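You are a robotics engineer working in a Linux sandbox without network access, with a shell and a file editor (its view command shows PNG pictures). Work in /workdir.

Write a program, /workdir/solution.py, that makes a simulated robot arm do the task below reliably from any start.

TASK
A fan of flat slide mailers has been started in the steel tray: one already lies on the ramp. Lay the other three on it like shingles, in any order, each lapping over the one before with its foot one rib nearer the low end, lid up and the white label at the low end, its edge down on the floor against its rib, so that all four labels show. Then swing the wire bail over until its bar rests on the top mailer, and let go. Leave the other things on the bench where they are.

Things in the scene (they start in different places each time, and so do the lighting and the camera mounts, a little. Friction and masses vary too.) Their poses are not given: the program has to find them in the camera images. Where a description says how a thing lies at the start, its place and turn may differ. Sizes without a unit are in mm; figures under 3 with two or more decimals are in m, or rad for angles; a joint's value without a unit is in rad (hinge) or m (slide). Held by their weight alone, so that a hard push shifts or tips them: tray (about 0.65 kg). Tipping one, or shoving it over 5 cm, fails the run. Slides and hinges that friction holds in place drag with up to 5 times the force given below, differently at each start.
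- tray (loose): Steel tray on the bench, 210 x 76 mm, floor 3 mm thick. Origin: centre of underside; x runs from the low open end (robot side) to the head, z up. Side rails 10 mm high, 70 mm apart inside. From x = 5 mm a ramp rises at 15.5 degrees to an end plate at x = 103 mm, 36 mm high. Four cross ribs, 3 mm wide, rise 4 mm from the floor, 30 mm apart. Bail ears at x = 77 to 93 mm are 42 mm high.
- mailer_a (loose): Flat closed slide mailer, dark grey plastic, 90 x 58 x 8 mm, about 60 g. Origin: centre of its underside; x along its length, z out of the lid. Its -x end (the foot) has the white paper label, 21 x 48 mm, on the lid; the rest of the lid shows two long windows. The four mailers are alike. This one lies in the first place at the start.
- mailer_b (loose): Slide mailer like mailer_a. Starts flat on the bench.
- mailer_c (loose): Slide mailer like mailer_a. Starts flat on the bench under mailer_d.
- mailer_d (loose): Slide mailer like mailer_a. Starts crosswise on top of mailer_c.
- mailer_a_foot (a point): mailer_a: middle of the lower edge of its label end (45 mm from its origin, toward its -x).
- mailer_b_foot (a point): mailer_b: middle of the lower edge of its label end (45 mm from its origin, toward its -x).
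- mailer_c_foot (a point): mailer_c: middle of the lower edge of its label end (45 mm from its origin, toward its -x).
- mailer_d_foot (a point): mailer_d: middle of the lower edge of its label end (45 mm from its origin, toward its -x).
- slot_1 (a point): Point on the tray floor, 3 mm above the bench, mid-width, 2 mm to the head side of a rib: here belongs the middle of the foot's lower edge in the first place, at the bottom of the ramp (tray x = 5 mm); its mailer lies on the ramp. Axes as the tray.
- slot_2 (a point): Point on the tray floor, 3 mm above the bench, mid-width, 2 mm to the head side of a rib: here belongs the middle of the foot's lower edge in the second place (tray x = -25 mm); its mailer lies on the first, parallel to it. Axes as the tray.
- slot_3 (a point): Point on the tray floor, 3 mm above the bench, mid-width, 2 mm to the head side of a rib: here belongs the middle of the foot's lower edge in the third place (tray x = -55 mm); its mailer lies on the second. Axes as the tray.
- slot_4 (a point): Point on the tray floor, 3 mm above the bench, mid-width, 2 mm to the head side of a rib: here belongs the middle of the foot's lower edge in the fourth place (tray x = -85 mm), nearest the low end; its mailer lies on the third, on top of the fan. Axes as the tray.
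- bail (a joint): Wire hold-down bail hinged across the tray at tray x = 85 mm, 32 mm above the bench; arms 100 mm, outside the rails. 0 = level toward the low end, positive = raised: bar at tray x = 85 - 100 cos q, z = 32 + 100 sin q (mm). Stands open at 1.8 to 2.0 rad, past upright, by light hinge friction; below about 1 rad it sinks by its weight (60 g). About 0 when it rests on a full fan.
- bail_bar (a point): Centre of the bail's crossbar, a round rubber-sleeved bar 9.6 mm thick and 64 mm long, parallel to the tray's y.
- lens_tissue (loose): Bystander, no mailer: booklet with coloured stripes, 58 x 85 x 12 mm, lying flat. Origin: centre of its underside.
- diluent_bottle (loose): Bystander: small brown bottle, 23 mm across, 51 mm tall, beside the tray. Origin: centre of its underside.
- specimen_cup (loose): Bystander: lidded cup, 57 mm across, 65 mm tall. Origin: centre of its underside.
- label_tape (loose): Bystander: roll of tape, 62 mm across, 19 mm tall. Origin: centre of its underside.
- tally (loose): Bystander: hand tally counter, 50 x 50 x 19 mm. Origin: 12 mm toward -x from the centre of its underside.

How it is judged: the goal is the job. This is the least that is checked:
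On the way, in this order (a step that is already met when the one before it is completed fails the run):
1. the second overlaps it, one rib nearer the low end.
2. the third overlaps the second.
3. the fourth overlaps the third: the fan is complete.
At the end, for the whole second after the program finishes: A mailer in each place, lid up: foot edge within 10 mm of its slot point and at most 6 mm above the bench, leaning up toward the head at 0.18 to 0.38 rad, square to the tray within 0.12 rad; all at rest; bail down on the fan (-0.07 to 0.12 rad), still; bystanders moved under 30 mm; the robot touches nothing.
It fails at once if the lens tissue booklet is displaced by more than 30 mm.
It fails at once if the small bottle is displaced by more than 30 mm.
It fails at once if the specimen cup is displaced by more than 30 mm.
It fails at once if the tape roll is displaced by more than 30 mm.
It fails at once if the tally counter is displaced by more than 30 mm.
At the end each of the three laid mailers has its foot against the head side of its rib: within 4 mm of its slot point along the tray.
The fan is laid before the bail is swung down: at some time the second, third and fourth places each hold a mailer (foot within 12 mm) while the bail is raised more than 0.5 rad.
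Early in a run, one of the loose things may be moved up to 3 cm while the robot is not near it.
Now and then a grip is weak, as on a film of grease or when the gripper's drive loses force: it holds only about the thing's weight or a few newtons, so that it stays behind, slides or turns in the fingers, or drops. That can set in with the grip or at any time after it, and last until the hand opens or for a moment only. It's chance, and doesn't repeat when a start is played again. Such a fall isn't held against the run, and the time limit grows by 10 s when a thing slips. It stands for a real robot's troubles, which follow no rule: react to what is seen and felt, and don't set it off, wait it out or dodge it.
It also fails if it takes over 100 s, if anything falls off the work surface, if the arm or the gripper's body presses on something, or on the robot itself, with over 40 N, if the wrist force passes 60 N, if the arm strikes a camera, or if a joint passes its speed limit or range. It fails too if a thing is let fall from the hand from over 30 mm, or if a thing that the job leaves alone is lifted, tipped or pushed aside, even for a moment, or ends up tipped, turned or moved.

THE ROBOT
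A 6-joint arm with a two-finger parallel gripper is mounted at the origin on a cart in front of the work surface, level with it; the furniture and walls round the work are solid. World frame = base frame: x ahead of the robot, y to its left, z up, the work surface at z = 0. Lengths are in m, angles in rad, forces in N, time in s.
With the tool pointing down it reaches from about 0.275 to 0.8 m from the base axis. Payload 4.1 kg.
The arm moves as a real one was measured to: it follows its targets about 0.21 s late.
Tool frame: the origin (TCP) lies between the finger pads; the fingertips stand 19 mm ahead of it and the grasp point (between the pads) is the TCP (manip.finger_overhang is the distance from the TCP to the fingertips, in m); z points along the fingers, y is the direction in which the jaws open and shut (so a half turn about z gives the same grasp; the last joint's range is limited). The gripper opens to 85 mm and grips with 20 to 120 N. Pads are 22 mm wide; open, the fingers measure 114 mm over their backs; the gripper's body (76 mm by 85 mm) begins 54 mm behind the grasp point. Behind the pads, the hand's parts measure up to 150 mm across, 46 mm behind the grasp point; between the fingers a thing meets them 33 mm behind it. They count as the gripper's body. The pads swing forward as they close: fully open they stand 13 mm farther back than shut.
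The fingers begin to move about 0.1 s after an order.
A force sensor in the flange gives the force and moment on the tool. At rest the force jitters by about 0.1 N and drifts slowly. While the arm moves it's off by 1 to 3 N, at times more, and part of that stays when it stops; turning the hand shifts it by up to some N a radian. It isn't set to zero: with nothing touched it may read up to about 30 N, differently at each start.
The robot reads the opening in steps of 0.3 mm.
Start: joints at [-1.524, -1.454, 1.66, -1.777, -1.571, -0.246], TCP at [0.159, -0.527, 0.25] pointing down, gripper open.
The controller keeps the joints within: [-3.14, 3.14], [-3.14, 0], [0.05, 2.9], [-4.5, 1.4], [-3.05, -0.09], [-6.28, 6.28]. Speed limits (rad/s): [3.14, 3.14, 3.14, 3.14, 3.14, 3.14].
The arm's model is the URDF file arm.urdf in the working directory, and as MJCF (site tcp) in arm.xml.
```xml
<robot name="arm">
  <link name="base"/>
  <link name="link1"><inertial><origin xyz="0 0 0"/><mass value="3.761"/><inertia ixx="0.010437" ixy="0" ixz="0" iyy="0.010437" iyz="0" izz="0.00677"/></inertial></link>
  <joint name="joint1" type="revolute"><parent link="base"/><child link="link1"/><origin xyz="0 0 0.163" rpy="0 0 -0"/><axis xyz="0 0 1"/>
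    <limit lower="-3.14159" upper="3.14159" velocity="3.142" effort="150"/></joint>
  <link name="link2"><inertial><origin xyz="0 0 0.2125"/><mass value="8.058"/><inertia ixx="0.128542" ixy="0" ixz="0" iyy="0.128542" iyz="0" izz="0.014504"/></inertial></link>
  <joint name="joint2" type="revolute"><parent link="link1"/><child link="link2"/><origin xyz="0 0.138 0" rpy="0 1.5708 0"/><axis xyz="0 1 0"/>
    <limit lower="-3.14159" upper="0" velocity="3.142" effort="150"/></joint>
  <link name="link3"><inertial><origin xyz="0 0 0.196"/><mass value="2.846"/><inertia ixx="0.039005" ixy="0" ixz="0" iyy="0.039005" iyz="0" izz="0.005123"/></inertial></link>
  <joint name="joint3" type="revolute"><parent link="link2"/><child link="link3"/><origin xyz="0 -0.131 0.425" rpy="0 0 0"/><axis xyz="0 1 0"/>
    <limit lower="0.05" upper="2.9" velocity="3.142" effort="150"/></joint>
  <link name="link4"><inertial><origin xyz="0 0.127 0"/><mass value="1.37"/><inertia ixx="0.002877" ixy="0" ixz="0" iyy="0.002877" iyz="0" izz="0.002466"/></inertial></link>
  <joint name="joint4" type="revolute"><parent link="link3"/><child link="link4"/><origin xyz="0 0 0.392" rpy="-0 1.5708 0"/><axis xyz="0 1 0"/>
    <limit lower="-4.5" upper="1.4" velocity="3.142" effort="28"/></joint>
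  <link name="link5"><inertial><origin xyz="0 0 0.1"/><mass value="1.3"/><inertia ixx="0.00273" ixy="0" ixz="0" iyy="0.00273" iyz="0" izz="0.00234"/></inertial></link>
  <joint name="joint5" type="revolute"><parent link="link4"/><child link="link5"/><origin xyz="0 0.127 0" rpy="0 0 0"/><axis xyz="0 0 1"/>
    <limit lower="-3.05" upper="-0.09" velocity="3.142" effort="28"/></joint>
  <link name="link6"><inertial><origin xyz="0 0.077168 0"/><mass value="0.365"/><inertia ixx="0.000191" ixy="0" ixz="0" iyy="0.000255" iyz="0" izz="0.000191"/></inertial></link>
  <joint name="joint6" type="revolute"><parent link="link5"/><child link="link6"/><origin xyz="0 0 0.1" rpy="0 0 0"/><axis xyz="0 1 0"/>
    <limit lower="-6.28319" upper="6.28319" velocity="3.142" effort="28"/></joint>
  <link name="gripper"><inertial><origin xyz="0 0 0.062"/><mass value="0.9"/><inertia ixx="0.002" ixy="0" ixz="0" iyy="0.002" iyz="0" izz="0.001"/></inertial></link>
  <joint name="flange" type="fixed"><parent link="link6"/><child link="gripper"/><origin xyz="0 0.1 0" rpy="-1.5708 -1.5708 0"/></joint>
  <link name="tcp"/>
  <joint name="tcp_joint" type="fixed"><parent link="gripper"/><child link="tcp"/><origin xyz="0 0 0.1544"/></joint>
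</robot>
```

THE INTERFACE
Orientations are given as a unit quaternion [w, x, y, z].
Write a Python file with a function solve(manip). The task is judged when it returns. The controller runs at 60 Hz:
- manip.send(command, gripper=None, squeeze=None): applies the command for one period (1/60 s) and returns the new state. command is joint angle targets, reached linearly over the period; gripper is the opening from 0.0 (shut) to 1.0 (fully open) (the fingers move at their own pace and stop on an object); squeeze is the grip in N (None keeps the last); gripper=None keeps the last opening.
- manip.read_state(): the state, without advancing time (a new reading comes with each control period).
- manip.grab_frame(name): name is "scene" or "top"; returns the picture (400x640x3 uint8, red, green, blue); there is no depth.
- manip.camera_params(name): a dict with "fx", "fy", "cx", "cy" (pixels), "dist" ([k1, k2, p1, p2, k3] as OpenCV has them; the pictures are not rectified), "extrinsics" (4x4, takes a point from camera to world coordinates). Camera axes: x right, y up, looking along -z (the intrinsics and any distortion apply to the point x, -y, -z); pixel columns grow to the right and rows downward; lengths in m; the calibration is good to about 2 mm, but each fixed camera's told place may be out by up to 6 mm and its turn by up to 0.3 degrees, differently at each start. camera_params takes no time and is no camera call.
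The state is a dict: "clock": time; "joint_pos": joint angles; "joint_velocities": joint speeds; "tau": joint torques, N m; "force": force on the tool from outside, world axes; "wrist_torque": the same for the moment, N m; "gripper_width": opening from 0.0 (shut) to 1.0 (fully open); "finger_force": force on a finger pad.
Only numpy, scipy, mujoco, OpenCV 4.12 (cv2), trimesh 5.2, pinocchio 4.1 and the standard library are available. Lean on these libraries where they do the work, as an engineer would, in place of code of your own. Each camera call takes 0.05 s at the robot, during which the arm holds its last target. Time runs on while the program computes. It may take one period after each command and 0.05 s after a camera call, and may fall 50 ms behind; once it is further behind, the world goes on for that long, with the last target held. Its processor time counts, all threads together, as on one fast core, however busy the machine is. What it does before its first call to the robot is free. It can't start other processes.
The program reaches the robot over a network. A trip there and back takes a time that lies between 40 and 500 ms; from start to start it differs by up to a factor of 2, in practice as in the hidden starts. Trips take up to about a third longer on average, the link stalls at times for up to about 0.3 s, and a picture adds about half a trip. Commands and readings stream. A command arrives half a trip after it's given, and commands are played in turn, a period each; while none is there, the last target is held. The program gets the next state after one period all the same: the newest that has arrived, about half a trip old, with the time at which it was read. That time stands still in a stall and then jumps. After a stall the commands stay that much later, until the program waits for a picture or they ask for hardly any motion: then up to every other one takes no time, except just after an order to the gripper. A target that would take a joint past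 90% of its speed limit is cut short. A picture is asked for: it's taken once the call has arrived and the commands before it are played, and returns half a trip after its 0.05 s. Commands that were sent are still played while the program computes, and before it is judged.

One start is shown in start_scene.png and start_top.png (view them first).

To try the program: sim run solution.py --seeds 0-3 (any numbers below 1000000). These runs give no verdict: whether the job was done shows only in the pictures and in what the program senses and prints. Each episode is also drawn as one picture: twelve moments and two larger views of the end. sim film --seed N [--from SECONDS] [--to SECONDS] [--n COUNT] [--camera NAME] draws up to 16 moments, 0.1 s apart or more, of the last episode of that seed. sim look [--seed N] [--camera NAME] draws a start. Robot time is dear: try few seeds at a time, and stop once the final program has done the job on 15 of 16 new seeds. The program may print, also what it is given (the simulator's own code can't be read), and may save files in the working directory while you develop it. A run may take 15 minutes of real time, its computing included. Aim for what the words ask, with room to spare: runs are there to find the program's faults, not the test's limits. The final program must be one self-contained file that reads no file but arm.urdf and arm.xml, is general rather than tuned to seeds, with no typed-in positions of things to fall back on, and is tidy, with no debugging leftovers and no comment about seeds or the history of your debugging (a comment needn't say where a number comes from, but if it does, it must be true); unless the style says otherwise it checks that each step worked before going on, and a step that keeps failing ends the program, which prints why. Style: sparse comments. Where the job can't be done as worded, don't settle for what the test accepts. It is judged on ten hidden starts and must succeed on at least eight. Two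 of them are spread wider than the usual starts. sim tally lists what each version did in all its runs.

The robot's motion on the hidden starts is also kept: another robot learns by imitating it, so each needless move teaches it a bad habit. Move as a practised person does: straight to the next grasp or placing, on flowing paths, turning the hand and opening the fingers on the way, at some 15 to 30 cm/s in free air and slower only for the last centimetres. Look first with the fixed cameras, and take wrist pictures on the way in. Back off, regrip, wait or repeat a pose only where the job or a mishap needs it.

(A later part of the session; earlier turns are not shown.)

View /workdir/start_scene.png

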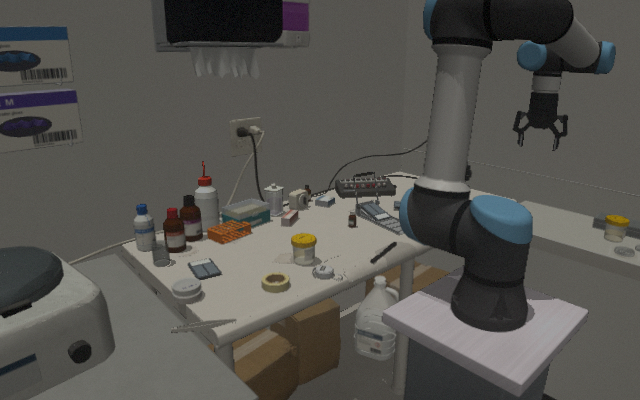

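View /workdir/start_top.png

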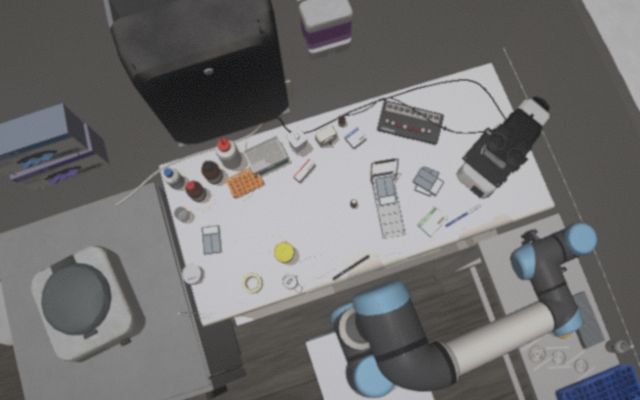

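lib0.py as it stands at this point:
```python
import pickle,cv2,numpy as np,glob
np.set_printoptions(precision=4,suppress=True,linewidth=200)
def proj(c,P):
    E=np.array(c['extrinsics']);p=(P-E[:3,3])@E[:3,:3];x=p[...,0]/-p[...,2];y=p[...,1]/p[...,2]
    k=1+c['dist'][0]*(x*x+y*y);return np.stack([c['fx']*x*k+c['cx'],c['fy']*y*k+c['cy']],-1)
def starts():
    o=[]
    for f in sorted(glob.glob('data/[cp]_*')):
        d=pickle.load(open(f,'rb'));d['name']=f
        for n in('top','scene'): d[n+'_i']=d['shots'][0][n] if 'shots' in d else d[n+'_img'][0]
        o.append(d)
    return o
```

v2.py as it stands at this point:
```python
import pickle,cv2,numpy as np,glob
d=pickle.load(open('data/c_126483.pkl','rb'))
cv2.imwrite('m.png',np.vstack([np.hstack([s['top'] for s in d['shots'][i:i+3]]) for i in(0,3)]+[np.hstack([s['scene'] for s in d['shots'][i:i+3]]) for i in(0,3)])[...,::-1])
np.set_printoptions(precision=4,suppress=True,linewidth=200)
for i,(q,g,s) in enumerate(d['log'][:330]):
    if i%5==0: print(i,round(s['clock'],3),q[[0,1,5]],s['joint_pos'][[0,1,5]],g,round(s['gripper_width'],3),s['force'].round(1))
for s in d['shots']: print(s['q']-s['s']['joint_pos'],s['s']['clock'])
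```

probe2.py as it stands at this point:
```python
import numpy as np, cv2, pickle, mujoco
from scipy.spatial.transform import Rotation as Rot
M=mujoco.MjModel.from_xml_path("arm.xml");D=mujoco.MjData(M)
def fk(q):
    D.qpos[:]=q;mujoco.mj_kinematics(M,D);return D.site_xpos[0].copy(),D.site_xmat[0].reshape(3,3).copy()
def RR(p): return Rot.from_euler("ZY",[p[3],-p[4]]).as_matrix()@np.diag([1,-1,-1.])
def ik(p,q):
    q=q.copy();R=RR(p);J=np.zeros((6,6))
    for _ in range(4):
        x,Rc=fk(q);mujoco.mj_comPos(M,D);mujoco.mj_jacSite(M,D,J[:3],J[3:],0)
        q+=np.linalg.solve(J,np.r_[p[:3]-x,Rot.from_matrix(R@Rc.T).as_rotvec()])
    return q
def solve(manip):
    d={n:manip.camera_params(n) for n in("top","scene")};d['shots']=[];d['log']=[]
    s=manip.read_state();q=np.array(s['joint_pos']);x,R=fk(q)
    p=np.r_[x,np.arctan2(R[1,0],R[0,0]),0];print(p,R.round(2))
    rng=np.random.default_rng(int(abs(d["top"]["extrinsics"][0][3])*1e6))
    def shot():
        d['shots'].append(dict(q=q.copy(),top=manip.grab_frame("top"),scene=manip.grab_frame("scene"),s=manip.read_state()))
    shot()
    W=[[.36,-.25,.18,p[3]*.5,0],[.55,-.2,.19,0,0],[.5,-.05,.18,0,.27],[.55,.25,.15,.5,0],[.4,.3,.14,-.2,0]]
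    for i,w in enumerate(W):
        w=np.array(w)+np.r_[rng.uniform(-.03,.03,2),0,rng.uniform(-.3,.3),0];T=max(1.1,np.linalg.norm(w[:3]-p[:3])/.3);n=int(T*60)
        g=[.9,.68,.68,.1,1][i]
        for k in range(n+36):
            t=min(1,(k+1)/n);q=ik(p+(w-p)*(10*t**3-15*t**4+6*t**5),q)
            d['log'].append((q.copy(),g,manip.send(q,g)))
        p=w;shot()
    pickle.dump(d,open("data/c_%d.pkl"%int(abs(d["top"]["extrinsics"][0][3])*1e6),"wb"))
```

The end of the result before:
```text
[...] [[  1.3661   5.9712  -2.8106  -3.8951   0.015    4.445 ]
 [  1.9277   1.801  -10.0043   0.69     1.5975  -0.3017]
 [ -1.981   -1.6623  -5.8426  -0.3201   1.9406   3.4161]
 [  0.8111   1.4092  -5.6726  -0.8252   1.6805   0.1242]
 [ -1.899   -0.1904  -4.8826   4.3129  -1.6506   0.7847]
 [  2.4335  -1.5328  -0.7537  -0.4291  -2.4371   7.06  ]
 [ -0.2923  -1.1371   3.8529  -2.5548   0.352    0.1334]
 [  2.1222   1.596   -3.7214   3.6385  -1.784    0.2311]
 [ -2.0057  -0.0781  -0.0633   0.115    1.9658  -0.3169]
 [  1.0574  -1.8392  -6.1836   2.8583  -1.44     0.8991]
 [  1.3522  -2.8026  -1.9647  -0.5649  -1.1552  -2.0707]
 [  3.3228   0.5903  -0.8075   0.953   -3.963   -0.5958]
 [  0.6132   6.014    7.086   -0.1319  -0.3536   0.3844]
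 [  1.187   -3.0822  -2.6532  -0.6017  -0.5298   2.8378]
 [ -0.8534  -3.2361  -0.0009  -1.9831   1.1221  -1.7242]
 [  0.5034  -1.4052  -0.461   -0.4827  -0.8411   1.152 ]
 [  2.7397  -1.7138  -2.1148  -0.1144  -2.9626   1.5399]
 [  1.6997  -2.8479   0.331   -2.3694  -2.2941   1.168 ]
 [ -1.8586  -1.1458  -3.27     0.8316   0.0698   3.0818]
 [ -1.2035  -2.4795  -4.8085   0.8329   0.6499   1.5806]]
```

```bash
cd /workdir; cat > vis0.py <<'E'
from lib0 import *
import time
from scipy.spatial.transform import Rotation as Rot
def ortho(c,g,x0,x1,y0,y1,z,s):
    X,Y=np.meshgrid(np.arange(x0,x1,s),np.arange(y0,y1,s));u=proj(c,np.stack([X,Y,0*X+z],-1)).astype(np.float32)
    return cv2.remap(g,u[...,0],u[...,1],cv2.INTER_LINEAR)
def templ(a,s):
    k=np.arange(-20,21)*s;X,Y=np.meshgrid(k,k);u=X*np.cos(a)+Y*np.sin(a);v=-X*np.sin(a)+Y*np.cos(a)
    f=lambda x,l,h:.5*(np.tanh((x-l)/.0035)-np.tanh((x-h)/.0035))
    t=.9-.62*f(u,-.046,.046)*f(v,-.030,.030)+.72*f(u,-.042,-.021)*f(v,-.024,.024)+.2*f(u,-.018,.042)*f(abs(v),.002,.025)
    m=((abs(u)<.049)&(abs(v)<.033)).astype(np.float32);t=(t-t[m>0].mean())*m
    return (t/np.linalg.norm(t)).astype(np.float32),m
def detect(c,g):
    s=.003;o=ortho(c,g,.24,.84,-.56,.56,.012,s);best=np.zeros_like(o);ang=best.copy()
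    for a in np.arange(24)*np.pi/24:
        t,m=templ(a,s);n=m.sum();sd=np.sqrt(np.maximum(cv2.filter2D(o*o,-1,m)-cv2.filter2D(o,-1,m)**2/n,0)+n*25)
        for b,tt in((a,t),(a+np.pi,t[::-1,::-1].copy())):
            r=cv2.filter2D(o,-1,tt)/sd;k=r>best;best[k]=r[k];ang[k]=b
    out=[]
    for _ in range(6):
        _,v,_,(i,j)=cv2.minMaxLoc(best);out.append((v,.24+i*s,-.56+j*s,ang[j,i]));cv2.circle(best,(i,j),12,0,-1)
    return np.array(out)
if __name__=="__main__":
  for d in starts():
    g=cv2.cvtColor(d['top_i'],cv2.COLOR_RGB2GRAY).astype(np.float32);t=time.process_time();r=detect(d['top'],g);print(round(time.process_time()-t,2),' | '.join('%.2f %.3f %.3f %.2f'%tuple(x) for x in r))
E
python3 vis0.py
```

```text
0.27 0.85 0.435 -0.254 0.13 | 0.78 0.522 -0.551 5.50 | 0.78 0.273 0.424 3.14 | 0.76 0.273 0.382 3.14 | 0.75 0.819 0.556 0.00 | 0.75 0.786 0.280 3.01
0.27 0.79 0.540 -0.149 6.15 | 0.79 0.417 0.193 2.09 | 0.77 0.273 0.421 3.14 | 0.76 0.822 0.556 0.00 | 0.75 0.276 0.373 3.14 | 0.75 0.690 0.220 4.71
0.27 0.94 0.462 -0.296 0.65 | 0.82 0.603 0.322 2.75 | 0.79 0.531 -0.551 5.50 | 0.76 0.282 0.427 3.14 | 0.75 0.606 -0.158 6.02 | 0.75 0.687 0.175 0.00
0.26 0.88 0.621 -0.332 1.05 | 0.83 0.435 -0.374 2.88 | 0.79 0.825 0.559 0.00 | 0.78 0.240 -0.443 1.57 | 0.77 0.531 -0.551 5.50 | 0.77 0.279 0.427 3.14
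0.26 0.93 0.432 -0.353 0.39 | 0.87 0.594 -0.347 1.31 | 0.80 0.528 -0.221 0.00 | 0.76 0.276 0.418 3.14 | 0.74 0.816 0.559 0.00 | 0.74 0.276 0.373 3.14
0.27 0.87 0.522 -0.323 4.58 | 0.80 0.378 -0.308 2.09 | 0.78 0.513 -0.551 5.50 | 0.78 0.270 0.424 3.14 | 0.76 0.813 0.559 0.00 | 0.76 0.270 0.379 3.14
0.26 0.95 0.456 -0.251 2.75 | 0.87 0.492 0.322 5.63 | 0.78 0.252 -0.350 3.14 | 0.77 0.276 0.430 3.14 | 0.76 0.522 -0.548 5.24 | 0.76 0.240 -0.434 1.57
0.27 0.89 0.477 0.310 1.05 | 0.79 0.612 -0.287 1.44 | 0.78 0.603 -0.119 6.15 | 0.77 0.270 0.418 3.14 | 0.76 0.816 0.556 0.00 | 0.75 0.273 0.373 3.14
0.27 0.84 0.600 -0.260 0.39 | 0.78 0.534 -0.551 5.50 | 0.78 0.780 0.196 1.57 | 0.77 0.282 0.427 3.14 | 0.77 0.591 -0.089 0.00 | 0.75 0.282 0.382 3.14
0.27 0.82 0.600 -0.347 0.52 | 0.80 0.417 0.241 4.45 | 0.78 0.273 0.424 3.14 | 0.76 0.588 -0.125 0.00 | 0.76 0.273 0.382 3.14 | 0.75 0.819 0.556 0.00
0.27 0.93 0.501 0.316 0.13 | 0.86 0.507 -0.386 3.14 | 0.78 0.525 -0.548 5.37 | 0.77 0.270 0.430 3.14 | 0.75 0.270 0.382 3.14 | 0.74 0.432 -0.221 3.40
0.27 0.92 0.345 -0.281 1.31 | 0.82 0.513 -0.209 6.02 | 0.81 0.363 0.259 5.50 | 0.76 0.519 -0.551 5.50 | 0.76 0.240 -0.443 1.57 | 0.75 0.267 0.424 3.14
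0.27 0.87 0.537 0.256 0.13 | 0.78 0.273 0.430 3.14 | 0.78 0.546 -0.548 3.67 | 0.76 0.387 0.355 5.63 | 0.76 0.678 0.211 0.00 | 0.75 0.273 0.379 3.14
0.26 0.89 0.417 -0.404 3.93 | 0.79 0.531 -0.134 6.02 | 0.79 0.525 -0.548 5.50 | 0.78 0.825 0.559 0.00 | 0.78 0.603 -0.266 2.88 | 0.76 0.279 0.430 3.14
0.27 0.93 0.465 0.277 4.84 | 0.89 0.582 -0.305 0.39 | 0.81 0.573 -0.080 6.02 | 0.76 0.279 0.433 3.14 | 0.76 0.525 -0.548 5.24 | 0.76 0.822 0.559 0.00
0.26 0.92 0.390 -0.359 2.75 | 0.90 0.384 0.331 5.50 | 0.79 0.252 0.157 3.14 | 0.78 0.525 -0.548 5.50 | 0.77 0.789 0.286 3.01 | 0.77 0.276 0.430 3.14
0.26 0.92 0.348 0.322 1.83 | 0.80 0.513 0.337 5.11 | 0.78 0.519 -0.548 5.50 | 0.78 0.240 -0.440 1.57 | 0.77 0.606 -0.143 6.15 | 0.76 0.774 0.199 1.83
0.27 0.92 0.381 -0.353 4.45 | 0.88 0.573 0.367 2.09 | 0.80 0.240 -0.434 1.57 | 0.80 0.615 -0.125 0.00 | 0.77 0.519 -0.545 5.37 | 0.76 0.270 0.433 3.14
0.26 0.93 0.564 0.247 1.18 | 0.85 0.435 0.316 1.70 | 0.83 0.561 -0.071 6.02 | 0.79 0.825 0.559 0.00 | 0.76 0.282 0.427 3.14 | 0.75 0.525 -0.551 5.63
0.27 0.94 0.396 0.274 1.70 | 0.86 0.519 0.184 4.71 | 0.80 0.255 0.067 3.14 | 0.80 0.609 -0.098 6.15 | 0.79 0.252 0.316 3.14 | 0.79 0.252 0.112 3.14
```

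```bash
cd /workdir; cat > avg.py <<'E'
from vis0 import *
from scipy.optimize import least_squares
def view(c,g,p,z,hx=.06,hy=.045,s=.001,tilt=0,cx=0):
    U,V=np.meshgrid(np.arange(-hx,hx+1e-6,s)+cx,np.arange(-hy,hy+1e-6,s));Z=z+U*np.sin(tilt);U=U*np.cos(tilt)
    P=np.stack([p[0]+U*np.cos(p[2])-V*np.sin(p[2]),p[1]+U*np.sin(p[2])+V*np.cos(p[2]),Z],-1);u=proj(c,P).astype(np.float32)
    from scipy.ndimage import map_coordinates as mc
    return mc(g,[u[...,1],u[...,0]],order=3,prefilter=False)
from scipy.ndimage import spline_filter
B=[];A=[]
for d in starts():
    g=cv2.cvtColor(d['top_i'],cv2.COLOR_RGB2GRAY).astype(np.float32);r=detect(d['top'],g);g=spline_filter(g)
    if r[0,0]>.915:B.append([d['top'],g,r[0,1:]])
    for x in r:
        if .5<x[1]<.63 and -.23<x[2]<-.05 and np.cos(x[3])>.9:A.append([d['top'],g,x[1:]]);break
nz=lambda v:(v-v.mean())/v.std()
out=[]
for L,kw in((B,dict(z=.008)),(A,dict(z=.0235,tilt=.27,hx=.05,hy=.032))):
    for it in range(3):
        T=np.mean([nz(view(*b,**kw)) for b in L],0);T=(T+T[::-1])/2
        for b in L:b[2]=least_squares(lambda p:(nz(view(b[0],b[1],p,**kw))-T).ravel(),b[2],x_scale=[.001,.001,.03],diff_step=None,jac='3-point',method='trf',max_nfev=8).x if 0 else b[2]
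        for b in L:
            for _ in range(4):
                f=lambda p:(nz(view(b[0],b[1],p,**kw))-T).ravel();r0=f(b[2]);h=np.diag([.0003,.0003,.01]);J=np.stack([f(b[2]+e)-r0 for e in h],1);b[2]=b[2]-h@np.linalg.lstsq(J,r0,rcond=None)[0]
    print(len(L))
T=np.mean([view(*b,z=.008,s=.0005) for b in B],0);print(T[65,::4].round(),T[::4,160].round(),T[::4,57].round(),sep='\n')
T1=cv2.resize(T,None,fx=4,fy=4)
T2=cv2.resize(np.mean([view(*b,z=.0235,tilt=0,hx=.18,hy=.06,cx=0) for b in A],0),None,fx=4,fy=4)
o=np.zeros((T1.shape[0]+T2.shape[0],T2.shape[1]));o[:T1.shape[0],:T1.shape[1]]=T1;o[T1.shape[0]:]=T2
cv2.imwrite('m.png',np.clip((o-60)*1.7,0,255))
E
python3 avg.py
```

View /workdir/m.png

```text
11
13
[185. 186. 186. 186. 183. 176. 164. 150. 149. 163. 183. 198. 204. 205. 205. 205. 205. 202. 191. 171. 146. 125. 118. 121. 125. 127. 128. 128. 128. 127. 128. 129. 128. 127. 127. 128. 128. 128. 128.
 128. 128. 128. 128. 128. 128. 128. 128. 128. 126. 122. 118. 119. 130. 148. 164. 174. 177. 178. 178. 178. 179.]
[186. 185. 186. 186. 186. 183. 174. 157. 137. 120. 115. 118. 124. 127. 128. 128. 128. 128. 127. 125. 122. 116. 111. 112. 116. 122. 126. 127. 127. 128. 128. 127. 126. 123. 116. 112. 117. 134. 155.
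 171. 179. 181. 179. 178. 176. 176.]
[186. 185. 185. 186. 186. 182. 174. 158. 139. 133. 147. 171. 191. 201. 205. 206. 205. 205. 206. 206. 206. 206. 206. 206. 206. 206. 206. 206. 206. 206. 206. 205. 202. 192. 172. 148. 132. 136. 154.
 171. 181. 185. 186. 184. 183. 183.]
[ WARN:0@6.625] global loadsave.cpp:1063 imwrite_ Unsupported depth image for selected encoder is fallbacked to CV_8U.
```

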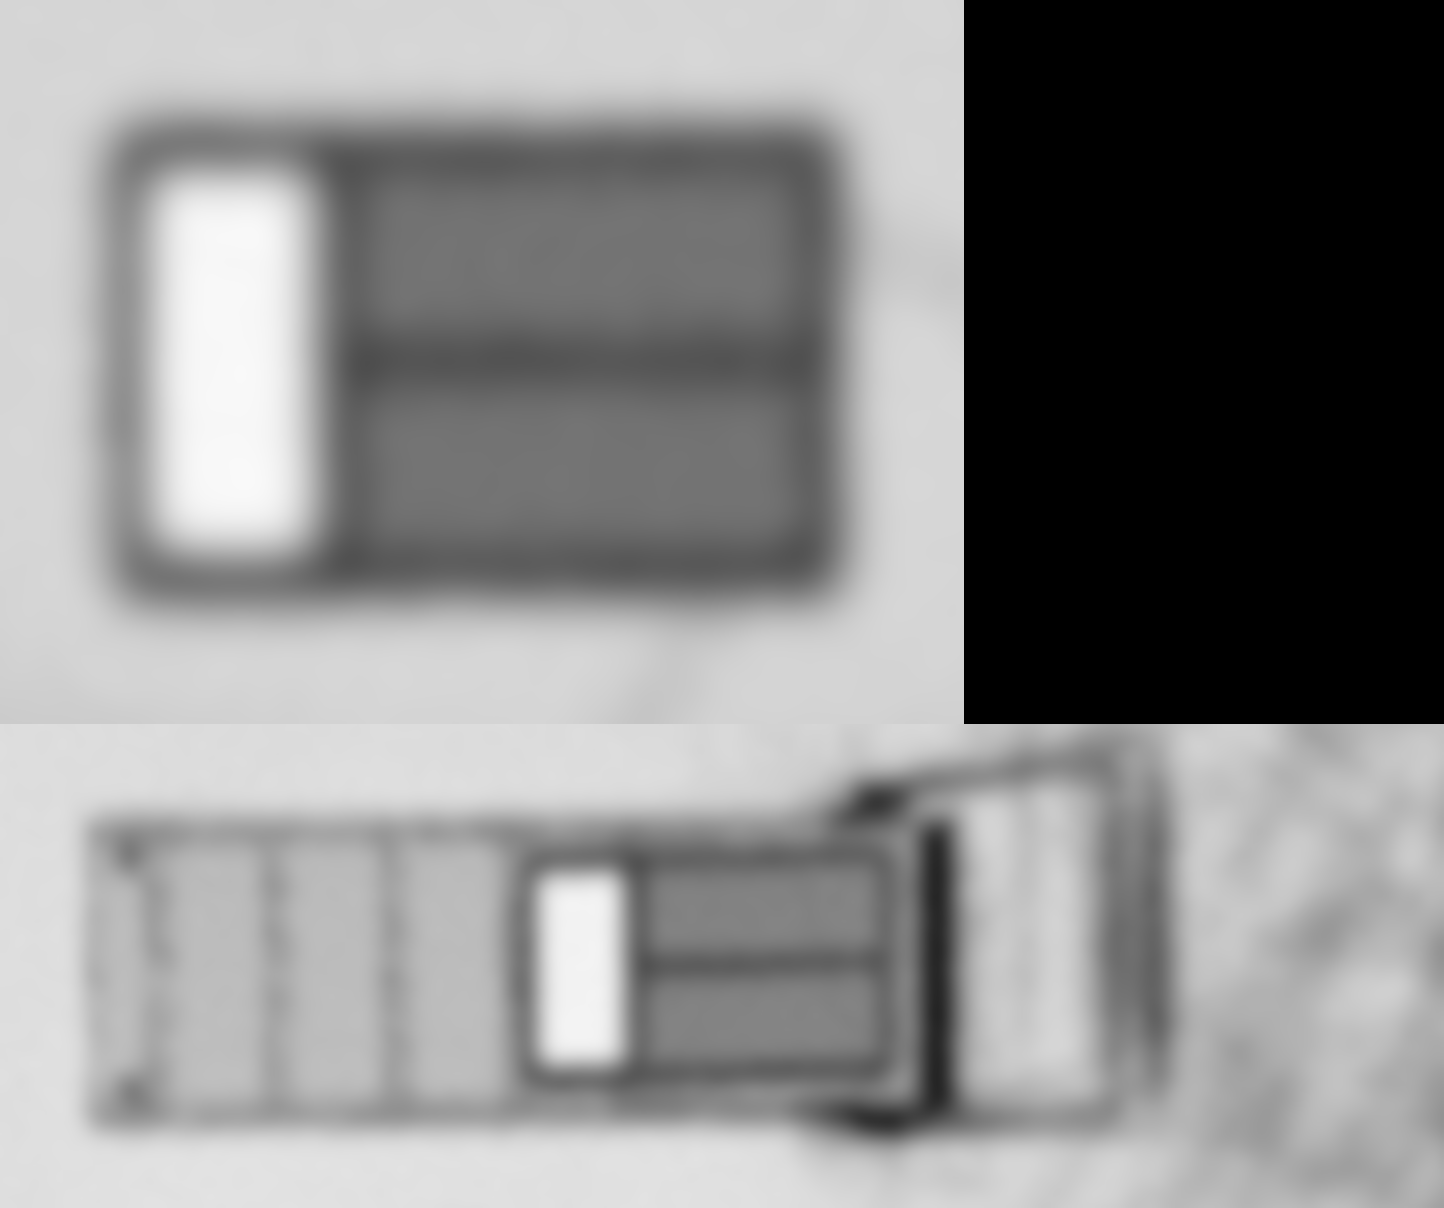

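```bash
cd /workdir; cat > v4.py <<'E'
from lib0 import *
d=pickle.load(open('data/c_126483.pkl','rb'))
t=d['shots'][0]['top'];s=d['shots'][5]['scene']
a=cv2.resize(t[80:220,440:580],None,fx=6,fy=6,interpolation=cv2.INTER_CUBIC);b=cv2.resize(s[50:220,380:480],None,fx=5,fy=5,interpolation=cv2.INTER_CUBIC)
a=(255*(a/255.)**.6).astype(np.uint8);b=(255*(b/255.)**.6).astype(np.uint8)
for z,col in((0,(255,0,0)),(.37,(0,255,0))):
  for x in np.arange(.4,.71,.1):
    for y in np.arange(-.7,-.35,.1):
        for im,n,o,k in((a,'top',(440,80),6),(b,'scene',(380,50),5)):
            u=((proj(d[n],np.array([x,y,z]))-o+.5)*k).astype(int);cv2.circle(im,tuple(u.tolist()),3,col,-1);cv2.putText(im,'%.1f,%.1f'%(x,y),tuple(u.tolist()),0,.4,col)
cv2.imwrite('m.png',np.hstack([a,b[:840]])[...,::-1])
E
python3 v4.py
python3 - <<'E'
s=open('/workdir/probe2.py').read()
s=s[:s.index('def solve')]+'''
def solve(manip):
    s=manip.read_state();q=np.array(s['joint_pos']);x,R=fk(q)
    p=np.r_[x,np.arctan2(R[1,0],R[0,0]),0]
    def go(w,T,g,hold=40):
        nonlocal p,q
        w=np.array(w);n=int(T*60);F=[]
        for k in range(n+hold):
            t=min(1,(k+1)/n);q=ik(p+(w-p)*(10*t**3-15*t**4+6*t**5),q);s=manip.send(q,g);F.append(s['force'])
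        p=w;return np.mean(F[-6:],0),s
    go([.37,-.2,.15,-1.278,0],2,58/85,0);f0,s=go([.40,-.0,.02,-1.278,0],1.5,58/85)
    for z in np.arange(.016,.009,-.0005):
        f,s=go([.40,0,z,-1.278,0],.1,58/85,35);print(round(z,4),fk(s['joint_pos'])[0][2].round(5),(f-f0).round(1),s['gripper_width'],s['finger_force'])
        if f[2]-f0[2]>25:break
    go([.40,0,.05,-1.278,0],.5,58/85)
'''
open('/workdir/probe3.py','w').write(s)
E
sim run probe3.py --seeds 3
```

View /workdir/m.png

```text
seed 3: ran (10.8 s)
  peaks (forces smoothed over 0.04 s; joint_speed as a share of its limit): {'wrist_N': 43.13, 'joint_speed': 0.22}
  printed:
    0.016 0.01611 [-0.2  0.4  0.3] 0.6819672131147542 0.0
    0.0155 0.01551 [0.  0.4 0.2] 0.6819672131147542 0.0
    0.015 0.01501 [0.2 0.4 0. ] 0.6819672131147542 0.0
    0.0145 0.01455 [-0.5  0.8  2.3] 0.6819672131147542 0.9587854729034007
    0.014 0.01438 [-7.7  3.5 20.6] 0.6819672131147542 10.23193237837404
    0.0135 0.01424 [-15.    6.3  39.9] 0.6819672131147542 19.846997452550568
seed 3 drawn, picture: /workdir/pics/film_21_3.png
1 run
```

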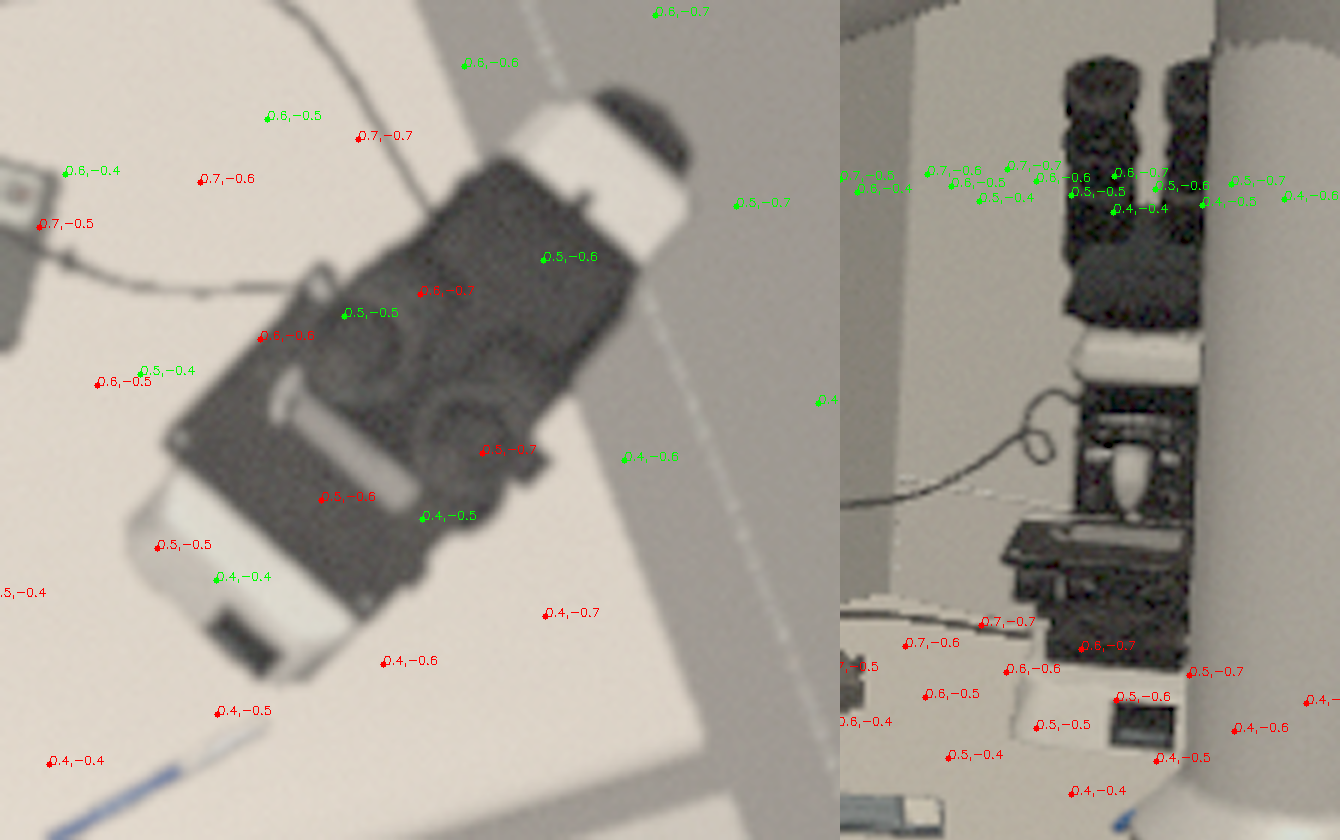

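```bash
cd /workdir; cat > part1.py <<'E'
"""Lay three slide mailers on the fan in the tray, then swing the bail down on them."""
import cv2
import mujoco
import numpy as np
from scipy.optimize import linprog
from scipy.spatial.transform import Rotation

cv2.setNumThreads(1)

RATE = 60
LENGTH, WIDTH, THICK = 0.090, 0.058, 0.008
LEAN = np.radians(15.5)
FLOOR = 0.003
SLOT_X = (0.005, -0.025, -0.055, -0.085)
HINGE, BAIL_ARM, BAR_RADIUS = np.array([0.085, 0.0, 0.032]), 0.100, 0.0048
FULL_OPEN = 0.085
DOWN = np.diag([1.0, -1.0, -1.0])

MODEL = mujoco.MjModel.from_xml_path("arm.xml")
DATA = mujoco.MjData(MODEL)


class Failure(Exception):
    pass


# ---------------------------------------------------------------- geometry

def frame(x=0.0, y=0.0, z=0.0, yaw=0.0, pitch=0.0, roll=0.0):
    """Homogeneous transform; a positive pitch raises the +x end."""
    cy, sy, cp, sp, cr, sr = (f(a) for a in (yaw, pitch, roll) for f in (np.cos, np.sin))
    return np.array([[cy * cp, -cy * sp * sr - sy * cr, -cy * sp * cr + sy * sr, x],
                     [sy * cp, -sy * sp * sr + cy * cr, -sy * sp * cr - cy * sr, y],
                     [sp, cp * sr, cp * cr, z],
                     [0, 0, 0, 1]])


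def apply(T, points):
    return np.asarray(points) @ T[:3, :3].T + T[:3, 3]


def wrap(angle, period=2 * np.pi):
    return (angle + period / 2) % period - period / 2


def heading(T):
    return np.arctan2(T[1, 0], T[0, 0])


def grid(xs, ys, z=0.0):
    X, Y = np.meshgrid(xs, ys)
    return np.stack([X, Y, np.full_like(X, z)], -1)


def slot_frame(k):
    """A mailer in place k (0..3), in tray coordinates."""
    return frame(SLOT_X[k], 0, FLOOR, pitch=LEAN) @ frame(LENGTH / 2)


def bail_frame(angle):
    """Origin at the bar, x toward the hinge, in tray coordinates."""
    return frame(*HINGE, pitch=-angle) @ frame(-BAIL_ARM)


def link_frames(q):
    DATA.qpos[:] = q
    mujoco.mj_kinematics(MODEL, DATA)
    T = np.tile(np.eye(4), (MODEL.nbody, 1, 1))
    T[:, :3, :3], T[:, :3, 3] = DATA.xmat.reshape(-1, 3, 3), DATA.xpos
    return T


def tip_ahead(opening):
    """How far the fingertips stand ahead of the TCP; the pads swing on an arc."""
    return np.sqrt(0.0575 ** 2 - (opening / 2 - 0.0055) ** 2) - 0.0379


# ---------------------------------------------------------------- what things look like
# A drawing is a list of layers, far to near. A layer is (quads, shades, solid): a solid quad
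# hides the layers below, the others are printed on it. The bench has shade 0.

def rect(x0, x1, y0, y1, z):
    return [(x0, y0, z), (x1, y0, z), (x1, y1, z), (x0, y1, z)]


def box(x0, x1, y0, y1, z0, z1, top, side, prints=()):
    lid, base = rect(x0, x1, y0, y1, z1), rect(x0, x1, y0, y1, z0)
    quads = [lid] + [[base[i - 1], base[i], lid[i], lid[i - 1]] for i in range(4)]
    quads += [rect(*p[:4], z1) for p in prints]
    shades = [top] + [side] * 4 + [p[4] for p in prints]
    return np.array(quads), np.array(shades), np.arange(len(quads)) < 5


def placed(T, *layers):
    return [(apply(T, quads), shades, solid) for quads, shades, solid in layers]


MAILER = box(-0.045, 0.045, -0.029, 0.029, 0, THICK, -0.48, -0.65,
             [(-0.0415, -0.0205, -0.024, 0.024, 0.60),
              (-0.016, 0.041, -0.024, -0.002, 0.17), (-0.016, 0.041, 0.002, 0.024, 0.17)])
RAILS = [box(-0.105, 0.105, y - 0.0015, y + 0.0015, FLOOR, 0.010, -0.15, -0.5) for y in (-0.0365, 0.0365)]
TRAY = ([box(-0.105, 0.105, -0.038, 0.038, 0, FLOOR, -0.12, -0.5), RAILS[0]]
        + [box(x - 0.005, x - 0.002, -0.035, 0.035, FLOOR, 0.007, -0.15, -0.5) for x in SLOT_X]
        + [box(0.103, 0.106, -0.038, 0.038, FLOOR, 0.036, -0.2, -0.6)]
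        + placed(frame(SLOT_X[0], 0, FLOOR, pitch=LEAN), box(0, 0.101, -0.035, 0.035, -0.002, 0, -0.2, -0.5))
        + [RAILS[1]])
BAIL = ([box(0, BAIL_ARM, y - 0.002, y + 0.002, -0.002, 0.002, -0.5, -0.5) for y in (-0.044, 0.044)]
        + [box(-0.002, 0.002, -0.044, 0.044, -0.002, 0.002, -0.5, -0.5),
           box(-0.0042, 0.0042, -0.032, 0.032, -0.0042, 0.0042, -0.7, -0.7)])

# The arm's outline as capsules: link, two ends, radius.
CAPSULES = [(1, (0, 0, -0.16), (0, 0, 0.05), 0.072), (2, (0, -0.13, 0), (0, 0.04, 0), 0.068),
            (2, (0, 0, 0), (0, 0, 0.425), 0.058), (2, (0, -0.14, 0.425), (0, 0.04, 0.425), 0.068),
            (3, (0, 0, 0), (0, 0, 0.392), 0.046), (3, (0, -0.03, 0.392), (0, 0.127, 0.392), 0.046),
            (4, (0, 0.127, -0.025), (0, 0.127, 0.1), 0.046), (5, (0, -0.025, 0.1), (0, 0.1, 0.1), 0.046),
            (7, (0, 0, 0), (0, 0, 0.065), 0.046), (7, (0, -0.055, 0.108), (0, 0.055, 0.108), 0.022)]

# The arm's blue joint caps serve as calibration marks: link, centre, radius, pixel error.
CAPS = {"top": [(5, (0.0, -0.0344, 0.098), 0.042, 0.15), (3, (-0.0049, -0.042, 0.3934), 0.042, 0.3)],
        "scene": []}
BLUR = {"top": 1.0, "scene": 0.6}


# ---------------------------------------------------------------- cameras

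class Camera:
    """A fixed camera whose told pose is corrected from marks at known places."""

    def __init__(self, name, params):
        self.name, self.marks = name, []
        self.told = self.pose = np.array(params["extrinsics"], float)
        self.focal, self.centre = np.array([params["fx"], params["fy"]]), np.array([params["cx"], params["cy"]])
        self.dist = np.array(params["dist"], float)

    def project(self, points):
        p = (np.asarray(points) - self.pose[:3, 3]) @ self.pose[:3, :3]
        x, y = -p[..., 0] / p[..., 2], p[..., 1] / p[..., 2]
        k1, k2, p1, p2, k3 = self.dist
        r = x * x + y * y
        gain = 1 + r * (k1 + r * (k2 + r * k3))
        return self.centre + self.focal * np.stack([x * gain + 2 * p1 * x * y + p2 * (r + 2 * x * x),
                                                    y * gain + 2 * p2 * x * y + p1 * (r + 2 * y * y)], -1)

    def scale(self, point):
        return self.focal[0] / ((self.pose[:3, 3] - point) @ self.pose[:3, 2])

    def calibrate(self):
        if not self.marks:
            return
        points, pixels, errors = (np.array(column) for column in zip(*self.marks))

        def misfit(x):
            self.pose = self.told.copy()
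            self.pose[:3, 3] += 0.003 * x[:3]
            self.pose[:3, :3] = Rotation.from_rotvec(0.0025 * x[3:]).as_matrix() @ self.told[:3, :3]
            return (self.project(points) - pixels) / errors[:, None]

        r = misfit(np.zeros(6))
        J = np.stack([misfit(e) - r for e in np.eye(6)], -1)
        weight = np.ones(len(r))
        for _ in range(6):
            x = -np.linalg.solve(np.einsum("n,nia,nib->ab", weight, J, J) + np.eye(6),
                                 np.einsum("n,nia,ni->a", weight, J, r))
            weight = 1 / (1 + ((r + J @ x) ** 2).sum(1) / 9)
        misfit(x)

    def unblocked(self, q, opening):
        """Mask of the pixels that the arm leaves free."""
        mask, links = np.ones((400, 640), np.uint8), link_frames(q)
        side = opening / 2 + 0.008
        fingers = [(7, (0, s * (side + 0.006), 0.115), (0, s * side, 0.16), 0.013) for s in (-1, 1)]
        for link, a, b, radius in CAPSULES + fingers:
            ends = apply(links[link], [a, b])
            u = np.clip(self.project(ends), -2000, 2000).round().astype(int).tolist()
            cv2.line(mask, u[0], u[1], 0, int(2 * radius * max(map(self.scale, ends))) + 1)
        return mask

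    def share_seen(self, mask, T):
        """The part of a mailer's lid at T that lies in the mask."""
        lid = grid(np.linspace(-0.045, 0.045, 9), np.linspace(-0.029, 0.029, 6), THICK)
        u = self.project(apply(T, lid)).round().astype(int)
        return mask[u[..., 1].clip(0, 399), u[..., 0].clip(0, 639)].mean()


class Shot:
    def __init__(self, camera, rgb, q, opening):
        self.camera, self.rgb, self.q = camera, rgb, q
        self.grey = cv2.cvtColor(rgb, cv2.COLOR_RGB2GRAY).astype(np.float32)
        self.free = camera.unblocked(q, opening)

    def shows(self, T):
        return self.camera.share_seen(self.free, T)

    def sample(self, image, points):
        u = self.camera.project(points).astype(np.float32)
        return cv2.remap(image, u[..., 0], u[..., 1], cv2.INTER_LINEAR)

    def mark_caps(self):
        links = link_frames(self.q)
        sparse = self.rgb[::8, ::8].reshape(-1, 3).astype(np.float32) + 1
        white = np.median(sparse / sparse[:, 1:2], 0)
        for link, centre, radius, error in CAPS[self.camera.name]:
            point = apply(links[link], centre)
            pixel = self.blue_centre(self.camera.project(point), radius * self.camera.scale(point), white)
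            if pixel is not None:
                self.camera.marks.append((point, pixel, error))
        self.camera.calibrate()

    def blue_centre(self, near, radius, white):
        corner, size = (near - 1.5 * radius - 4).astype(int), int(3 * radius) + 9
        if corner.min() < 0 or (corner + size > (640, 400)).any():
            return None
        red, green, blue = cv2.split(self.rgb[corner[1]:corner[1] + size, corner[0]:corner[0] + size] / white)
        tint = blue - red
        mask = ((tint > 0.12 * (blue + red + 10)) & (green > red + 0.4 * tint)).astype(np.uint8)
        count, labels, stats, centres = cv2.connectedComponentsWithStats(
            cv2.morphologyEx(mask, cv2.MORPH_OPEN, np.ones((3, 3))))
        for i in range(1, count):
            if stats[i, 4] < 0.5 * radius ** 2 or np.linalg.norm(centres[i] + corner - near) > 6:
                continue
            blob = (labels == i).astype(np.uint8)
            core = cv2.erode(blob, np.ones((5, 5))).astype(np.float32)
            level = cv2.GaussianBlur(tint * core, (0, 0), 2) / (cv2.GaussianBlur(core, (0, 0), 2) + 1e-9)
            cover = np.clip(2 * tint / np.maximum(level, 5) - 0.5, 0, 1) * cv2.dilate(blob, np.ones((3, 3)))
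            m = cv2.moments(np.maximum(cover, core))
            return corner + np.array([m["m10"], m["m01"]]) / m["m00"]
        return None


def render(quads, drawing, pixels, blur):
    """How much each projected quad of a drawing covers each pixel."""
    edge = np.roll(quads, -1, 1) - quads
    normal = np.stack([edge[..., 1], -edge[..., 0]], -1) / (np.linalg.norm(edge, axis=-1, keepdims=True) + 1e-9)
    lines = np.concatenate([normal, -(normal * quads).sum(-1, keepdims=True)], -1) * (0.85 / blur)
    inside = np.tanh(lines.astype(np.float32) @ pixels)
    cover = 0.25 * np.maximum(inside[:, 0] + inside[:, 2], 0) * np.maximum(inside[:, 1] + inside[:, 3], 0)
    light, end = np.ones(pixels.shape[1], np.float32), len(cover)
    for _, _, solid in drawing[::-1]:
        layer = cover[end - len(solid):end]
        hidden = np.minimum(layer[solid].sum(0), 1)
        layer *= light
        light, end = light * (1 - hidden), end - len(solid)
    return cover


def fit(shot, draw, x0, spread, focus=None, rounds=5):
    """Adjust x so that draw(x) matches the picture round the focus layers.

    spread is the prior deviation of each element. Returns x and a match score of at most 1.
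    """
    camera, x0, spread = shot.camera, np.array(x0, float), np.array(spread, float)
    drawing = draw(x0)
    outline = camera.project(np.concatenate([layer[0] for layer in focus or drawing])).reshape(-1, 2)
    region = np.zeros_like(shot.free)
    cv2.fillConvexPoly(region, cv2.convexHull(outline.round().astype(np.int32)), 1)
    rows, cols = np.nonzero(cv2.dilate(region, np.ones((5, 5))) & shot.free)
    if len(rows) < 60:
        return x0, 0.0
    corner = np.array([cols.min(), rows.min()])
    values, rows, cols = shot.grey[rows, cols], rows - corner[1], cols - corner[0]
    pixels = np.stack([cols, rows, np.ones_like(rows)]).astype(np.float32)

    def smooth(stack):
        canvas = np.zeros((rows.max() + 1, cols.max() + 1, len(stack)), np.float32)
        canvas[rows, cols] = stack.T
        return cv2.GaussianBlur(canvas, (15, 15), 4, borderType=cv2.BORDER_CONSTANT)[rows, cols].T

    support = smooth(np.ones((1, len(rows))))

    def detail(stack):
        return stack - smooth(stack) / support

    def cover(x):
        layers = draw(x)
        quads = camera.project(np.concatenate([layer[0] for layer in layers])) - corner
        return render(quads, layers, pixels, BLUR[camera.name])

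    # Slow changes of light are filtered out; each face's shade is fitted along with x.
    target = detail(values[None] / values.mean())[0]
    usual = np.concatenate([layer[1] for layer in drawing])
    x, shades, weight, noise = x0.copy(), usual, np.ones(len(rows)), 0.12
    step = np.minimum(spread, 0.01) * 0.03
    for _ in range(rounds):
        faces = cover(x)
        seen = faces.sum(1) > 0.5
        slopes = [shades @ (cover(x + e) - faces) * (s / e.sum()) for e, s in zip(np.diag(step), spread)]
        A = detail(np.vstack([usual @ faces, 0.15 * faces[seen], slopes])).astype(float)
        n = len(A) - len(x)
        prior = np.concatenate([[1.0], np.zeros(n - 1), (x0 - x) / spread])
        for _ in range(2):
            B = A * (weight / noise ** 2)
            u = np.linalg.solve(B @ A.T + np.eye(len(A)), B @ target + prior)
            error = target - u @ A
            weight = 1 / (1 + (error / (3.5 * np.median(abs(error)) + 0.01)) ** 2)
        shades = u[0] * usual
        shades[seen] += 0.15 * u[1:n]
        x = x + u[n:] * spread
        if (abs(u[n:] * spread) < 0.01 * np.minimum(spread, 0.02)).all():
            break
    return x, float(A[0] @ target / (np.linalg.norm(A[0]) * np.linalg.norm(target) + 1e-9))


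CELL, REACH = 0.004, 13
YAWS = np.arange(48) * np.pi / 24


def templates():
    """A mailer's lid seen from above at each of YAWS, and where each counts."""
    cells = grid(*[np.arange(-REACH, REACH + 1) * CELL] * 2).reshape(-1, 3)
    u, v, _ = np.stack([apply(frame(yaw=-a), cells) for a in YAWS]).transpose(2, 0, 1)
    look = np.zeros_like(u)
    for quad, shade in zip(MAILER[0][[0, 5, 6, 7]], MAILER[1][[0, 5, 6, 7]]):
        along, across = (np.tanh((w - quad[0, i]) / 0.0036) - np.tanh((w - quad[2, i]) / 0.0036)
                         for i, w in enumerate((u, v)))
        look += shade * along * across / 4
    counts = (abs(u) < 0.048) & (abs(v) < 0.032)
    return (look * counts).T.astype(np.float32), counts.T.astype(np.float32)


LOOKS, COUNTS = templates()


def search(shot, low, high, z, count=1, ignore=None):
    """The best matches (score, x, y, yaw) for a lid at height z with its centre between low and high."""
    xs, ys = (np.arange(a - REACH * CELL, b + REACH * CELL, CELL) for a, b in zip(low, high))
    points = grid(xs, ys, z)
    image, free = shot.sample(shot.grey, points), shot.sample(shot.free, points).astype(np.float32)
    image = image / image.mean() - 1
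    if ignore is not None:
        local = abs(apply(np.linalg.inv(ignore), points))
        free *= (local[..., 0] > 0.049) | (local[..., 1] > 0.033)
    inner = (slice(REACH, -REACH),) * 2
    contrast = cv2.blur(image * image, (15, 15)) - cv2.blur(image, (15, 15)) ** 2
    rows, cols = np.nonzero(contrast[inner] > 0.05 ** 2)
    size = 2 * REACH + 1
    I, M = (np.lib.stride_tricks.sliding_window_view(a, (size, size))[rows, cols].reshape(-1, size * size)
            for a in (image * free, free))
    n, sum_i, sum_t = M @ COUNTS + 1e-3, I @ COUNTS, M @ LOOKS
    score = (I @ LOOKS - sum_i * sum_t / n) / np.sqrt(
        ((I * I) @ COUNTS - sum_i ** 2 / n + 0.4) * (M @ LOOKS ** 2 - sum_t ** 2 / n + 0.4))
    best, where, found = score.max(1), points[inner][rows, cols, :2], []
    while len(found) < count and best.size and best.max() > 0:
        i = best.argmax()
        found.append((best[i], *where[i], YAWS[score[i].argmax()]))
        best[np.linalg.norm(where - where[i], axis=1) < 0.025] = 0
    return found
E
cat > t1.py <<'E'
from part1 import *
from lib0 import starts
import time
Q0=np.array([-1.524096, -1.4535  ,  1.66, -1.777296, -1.5708  , -0.246096])
for d in starts():
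    c=Camera('top',d['top']);s=Shot(c,d['top_i'],Q0,.085);s.mark_caps();t=time.process_time()
    r=search(s,(.28,-.5),(.76,.5),.012,6);t=time.process_time()-t
    o=[]
    for sc,x,y,a in r:
        p,q=fit(s,lambda p:placed(frame(p[0],p[1],0,p[2]),MAILER),(x,y,a),(.01,.01,.2))
        o.append('%.2f/%.2f %.3f %.3f'%(sc,q,p[0],p[1]))
    print(len(c.marks),round(t,2),' | '.join(o))
E
OMP_NUM_THREADS=1 python3 t1.py
```

```text
2 0.23 0.80/0.95 0.440 -0.253 | 0.80/0.29 0.276 0.429 | 0.78/0.34 0.687 0.193 | 0.78/0.38 0.276 0.392 | 0.78/0.23 0.687 0.227 | 0.76/0.42 0.719 0.192
2 0.11 0.79/0.56 0.692 0.229 | 0.79/0.68 0.539 -0.141 | 0.77/0.32 0.681 0.196 | 0.77/0.77 0.547 0.393 | 0.76/0.30 0.274 0.431 | 0.76/0.22 0.463 0.492
2 0.13 0.88/0.98 0.459 -0.296 | 0.81/0.80 0.478 -0.280 | 0.81/0.79 0.600 0.324 | 0.80/0.25 0.278 0.429 | 0.78/0.44 0.278 0.382 | 0.77/0.30 0.687 0.176
2 0.11 0.85/0.97 0.622 -0.332 | 0.80/0.29 0.277 0.431 | 0.79/0.79 0.636 -0.311 | 0.78/0.38 0.278 0.386 | 0.78/0.83 0.434 -0.373 | 0.78/0.28 0.687 0.226
2 0.11 0.91/0.98 0.432 -0.344 | 0.89/0.55 0.528 -0.214 | 0.84/0.86 0.595 -0.340 | 0.82/0.78 0.456 -0.335 | 0.79/0.26 0.277 0.428 | 0.78/0.45 0.466 -0.211
2 0.11 0.85/0.97 0.534 -0.325 | 0.82/0.30 0.278 0.426 | 0.79/0.46 0.278 0.379 | 0.79/0.39 0.685 0.191 | 0.78/0.27 0.688 0.221 | 0.77/0.80 0.533 -0.350
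2 0.11 0.92/0.98 0.458 -0.259 | 0.86/0.86 0.493 0.319 | 0.82/0.77 0.434 -0.250 | 0.79/0.56 0.592 -0.178 | 0.78/0.29 0.275 0.428 | 0.77/0.45 0.695 0.223
2 0.11 0.88/0.98 0.482 0.322 | 0.81/0.66 0.610 -0.109 | 0.80/0.82 0.496 0.343 | 0.79/0.30 0.276 0.430 | 0.78/0.46 0.277 0.384 | 0.77/0.22 0.685 0.227
2 0.11 0.87/0.64 0.586 -0.087 | 0.81/0.29 0.278 0.429 | 0.79/0.40 0.279 0.379 | 0.78/0.25 0.682 0.179 | 0.77/0.79 0.620 -0.252 | 0.77/0.53 0.691 0.224
2 0.11 0.81/0.32 0.277 0.433 | 0.80/0.84 0.605 -0.341 | 0.79/0.59 0.593 -0.118 | 0.78/0.54 0.685 0.214 | 0.78/0.45 0.277 0.386 | 0.77/0.50 0.717 0.217
2 0.12 0.91/0.99 0.504 0.316 | 0.83/0.46 0.497 -0.212 | 0.82/0.39 0.435 -0.216 | 0.81/0.87 0.511 -0.387 | 0.81/0.49 0.340 0.088 | 0.79/0.66 0.485 -0.385
2 0.14 0.89/0.98 0.357 -0.280 | 0.81/0.72 0.522 -0.209 | 0.81/0.74 0.365 -0.256 | 0.80/0.81 0.374 0.263 | 0.78/0.28 0.276 0.428 | 0.77/0.38 0.278 0.377
2 0.11 0.79/0.95 0.540 0.259 | 0.79/0.48 0.681 0.215 | 0.77/0.36 0.686 0.182 | 0.76/0.52 0.661 -0.451 | 0.76/0.33 0.684 -0.388 | 0.75/0.32 0.274 0.434
2 0.11 0.84/0.90 0.423 -0.407 | 0.81/0.26 0.280 0.428 | 0.79/0.72 0.533 -0.134 | 0.79/0.46 0.280 0.387 | 0.78/0.48 0.718 0.217 | 0.78/0.43 0.686 0.209
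2 0.11 0.89/0.99 0.463 0.272 | 0.84/0.84 0.580 -0.314 | 0.81/0.80 0.466 0.247 | 0.78/0.46 0.570 -0.085 | 0.77/0.48 0.713 0.217 | 0.77/0.30 0.685 0.226
2 0.16 0.91/0.95 0.393 -0.363 | 0.87/0.86 0.388 0.332 | 0.81/0.27 0.278 0.429 | 0.81/0.56 0.557 -0.081 | 0.79/0.71 0.369 -0.354 | 0.79/0.46 0.718 0.216
2 0.11 0.90/0.98 0.359 0.321 | 0.85/0.59 0.615 -0.143 | 0.80/0.27 0.278 0.428 | 0.79/0.75 0.353 0.345 | 0.79/0.34 0.279 0.379 | 0.79/0.84 0.523 0.336
2 0.11 0.90/0.95 0.388 -0.361 | 0.87/0.64 0.623 -0.131 | 0.86/0.86 0.581 0.362 | 0.80/0.27 0.277 0.429 | 0.79/0.44 0.666 -0.117 | 0.78/0.43 0.278 0.386
2 0.12 0.91/0.99 0.565 0.249 | 0.84/0.87 0.435 0.320 | 0.82/0.81 0.576 0.272 | 0.82/0.66 0.561 -0.070 | 0.81/0.27 0.281 0.427 | 0.78/0.50 0.717 0.212
2 0.11 0.91/0.99 0.397 0.275 | 0.83/0.68 0.606 -0.097 | 0.82/0.84 0.517 0.187 | 0.81/0.27 0.280 0.429 | 0.79/0.65 0.514 0.161 | 0.78/0.26 0.280 0.395
```

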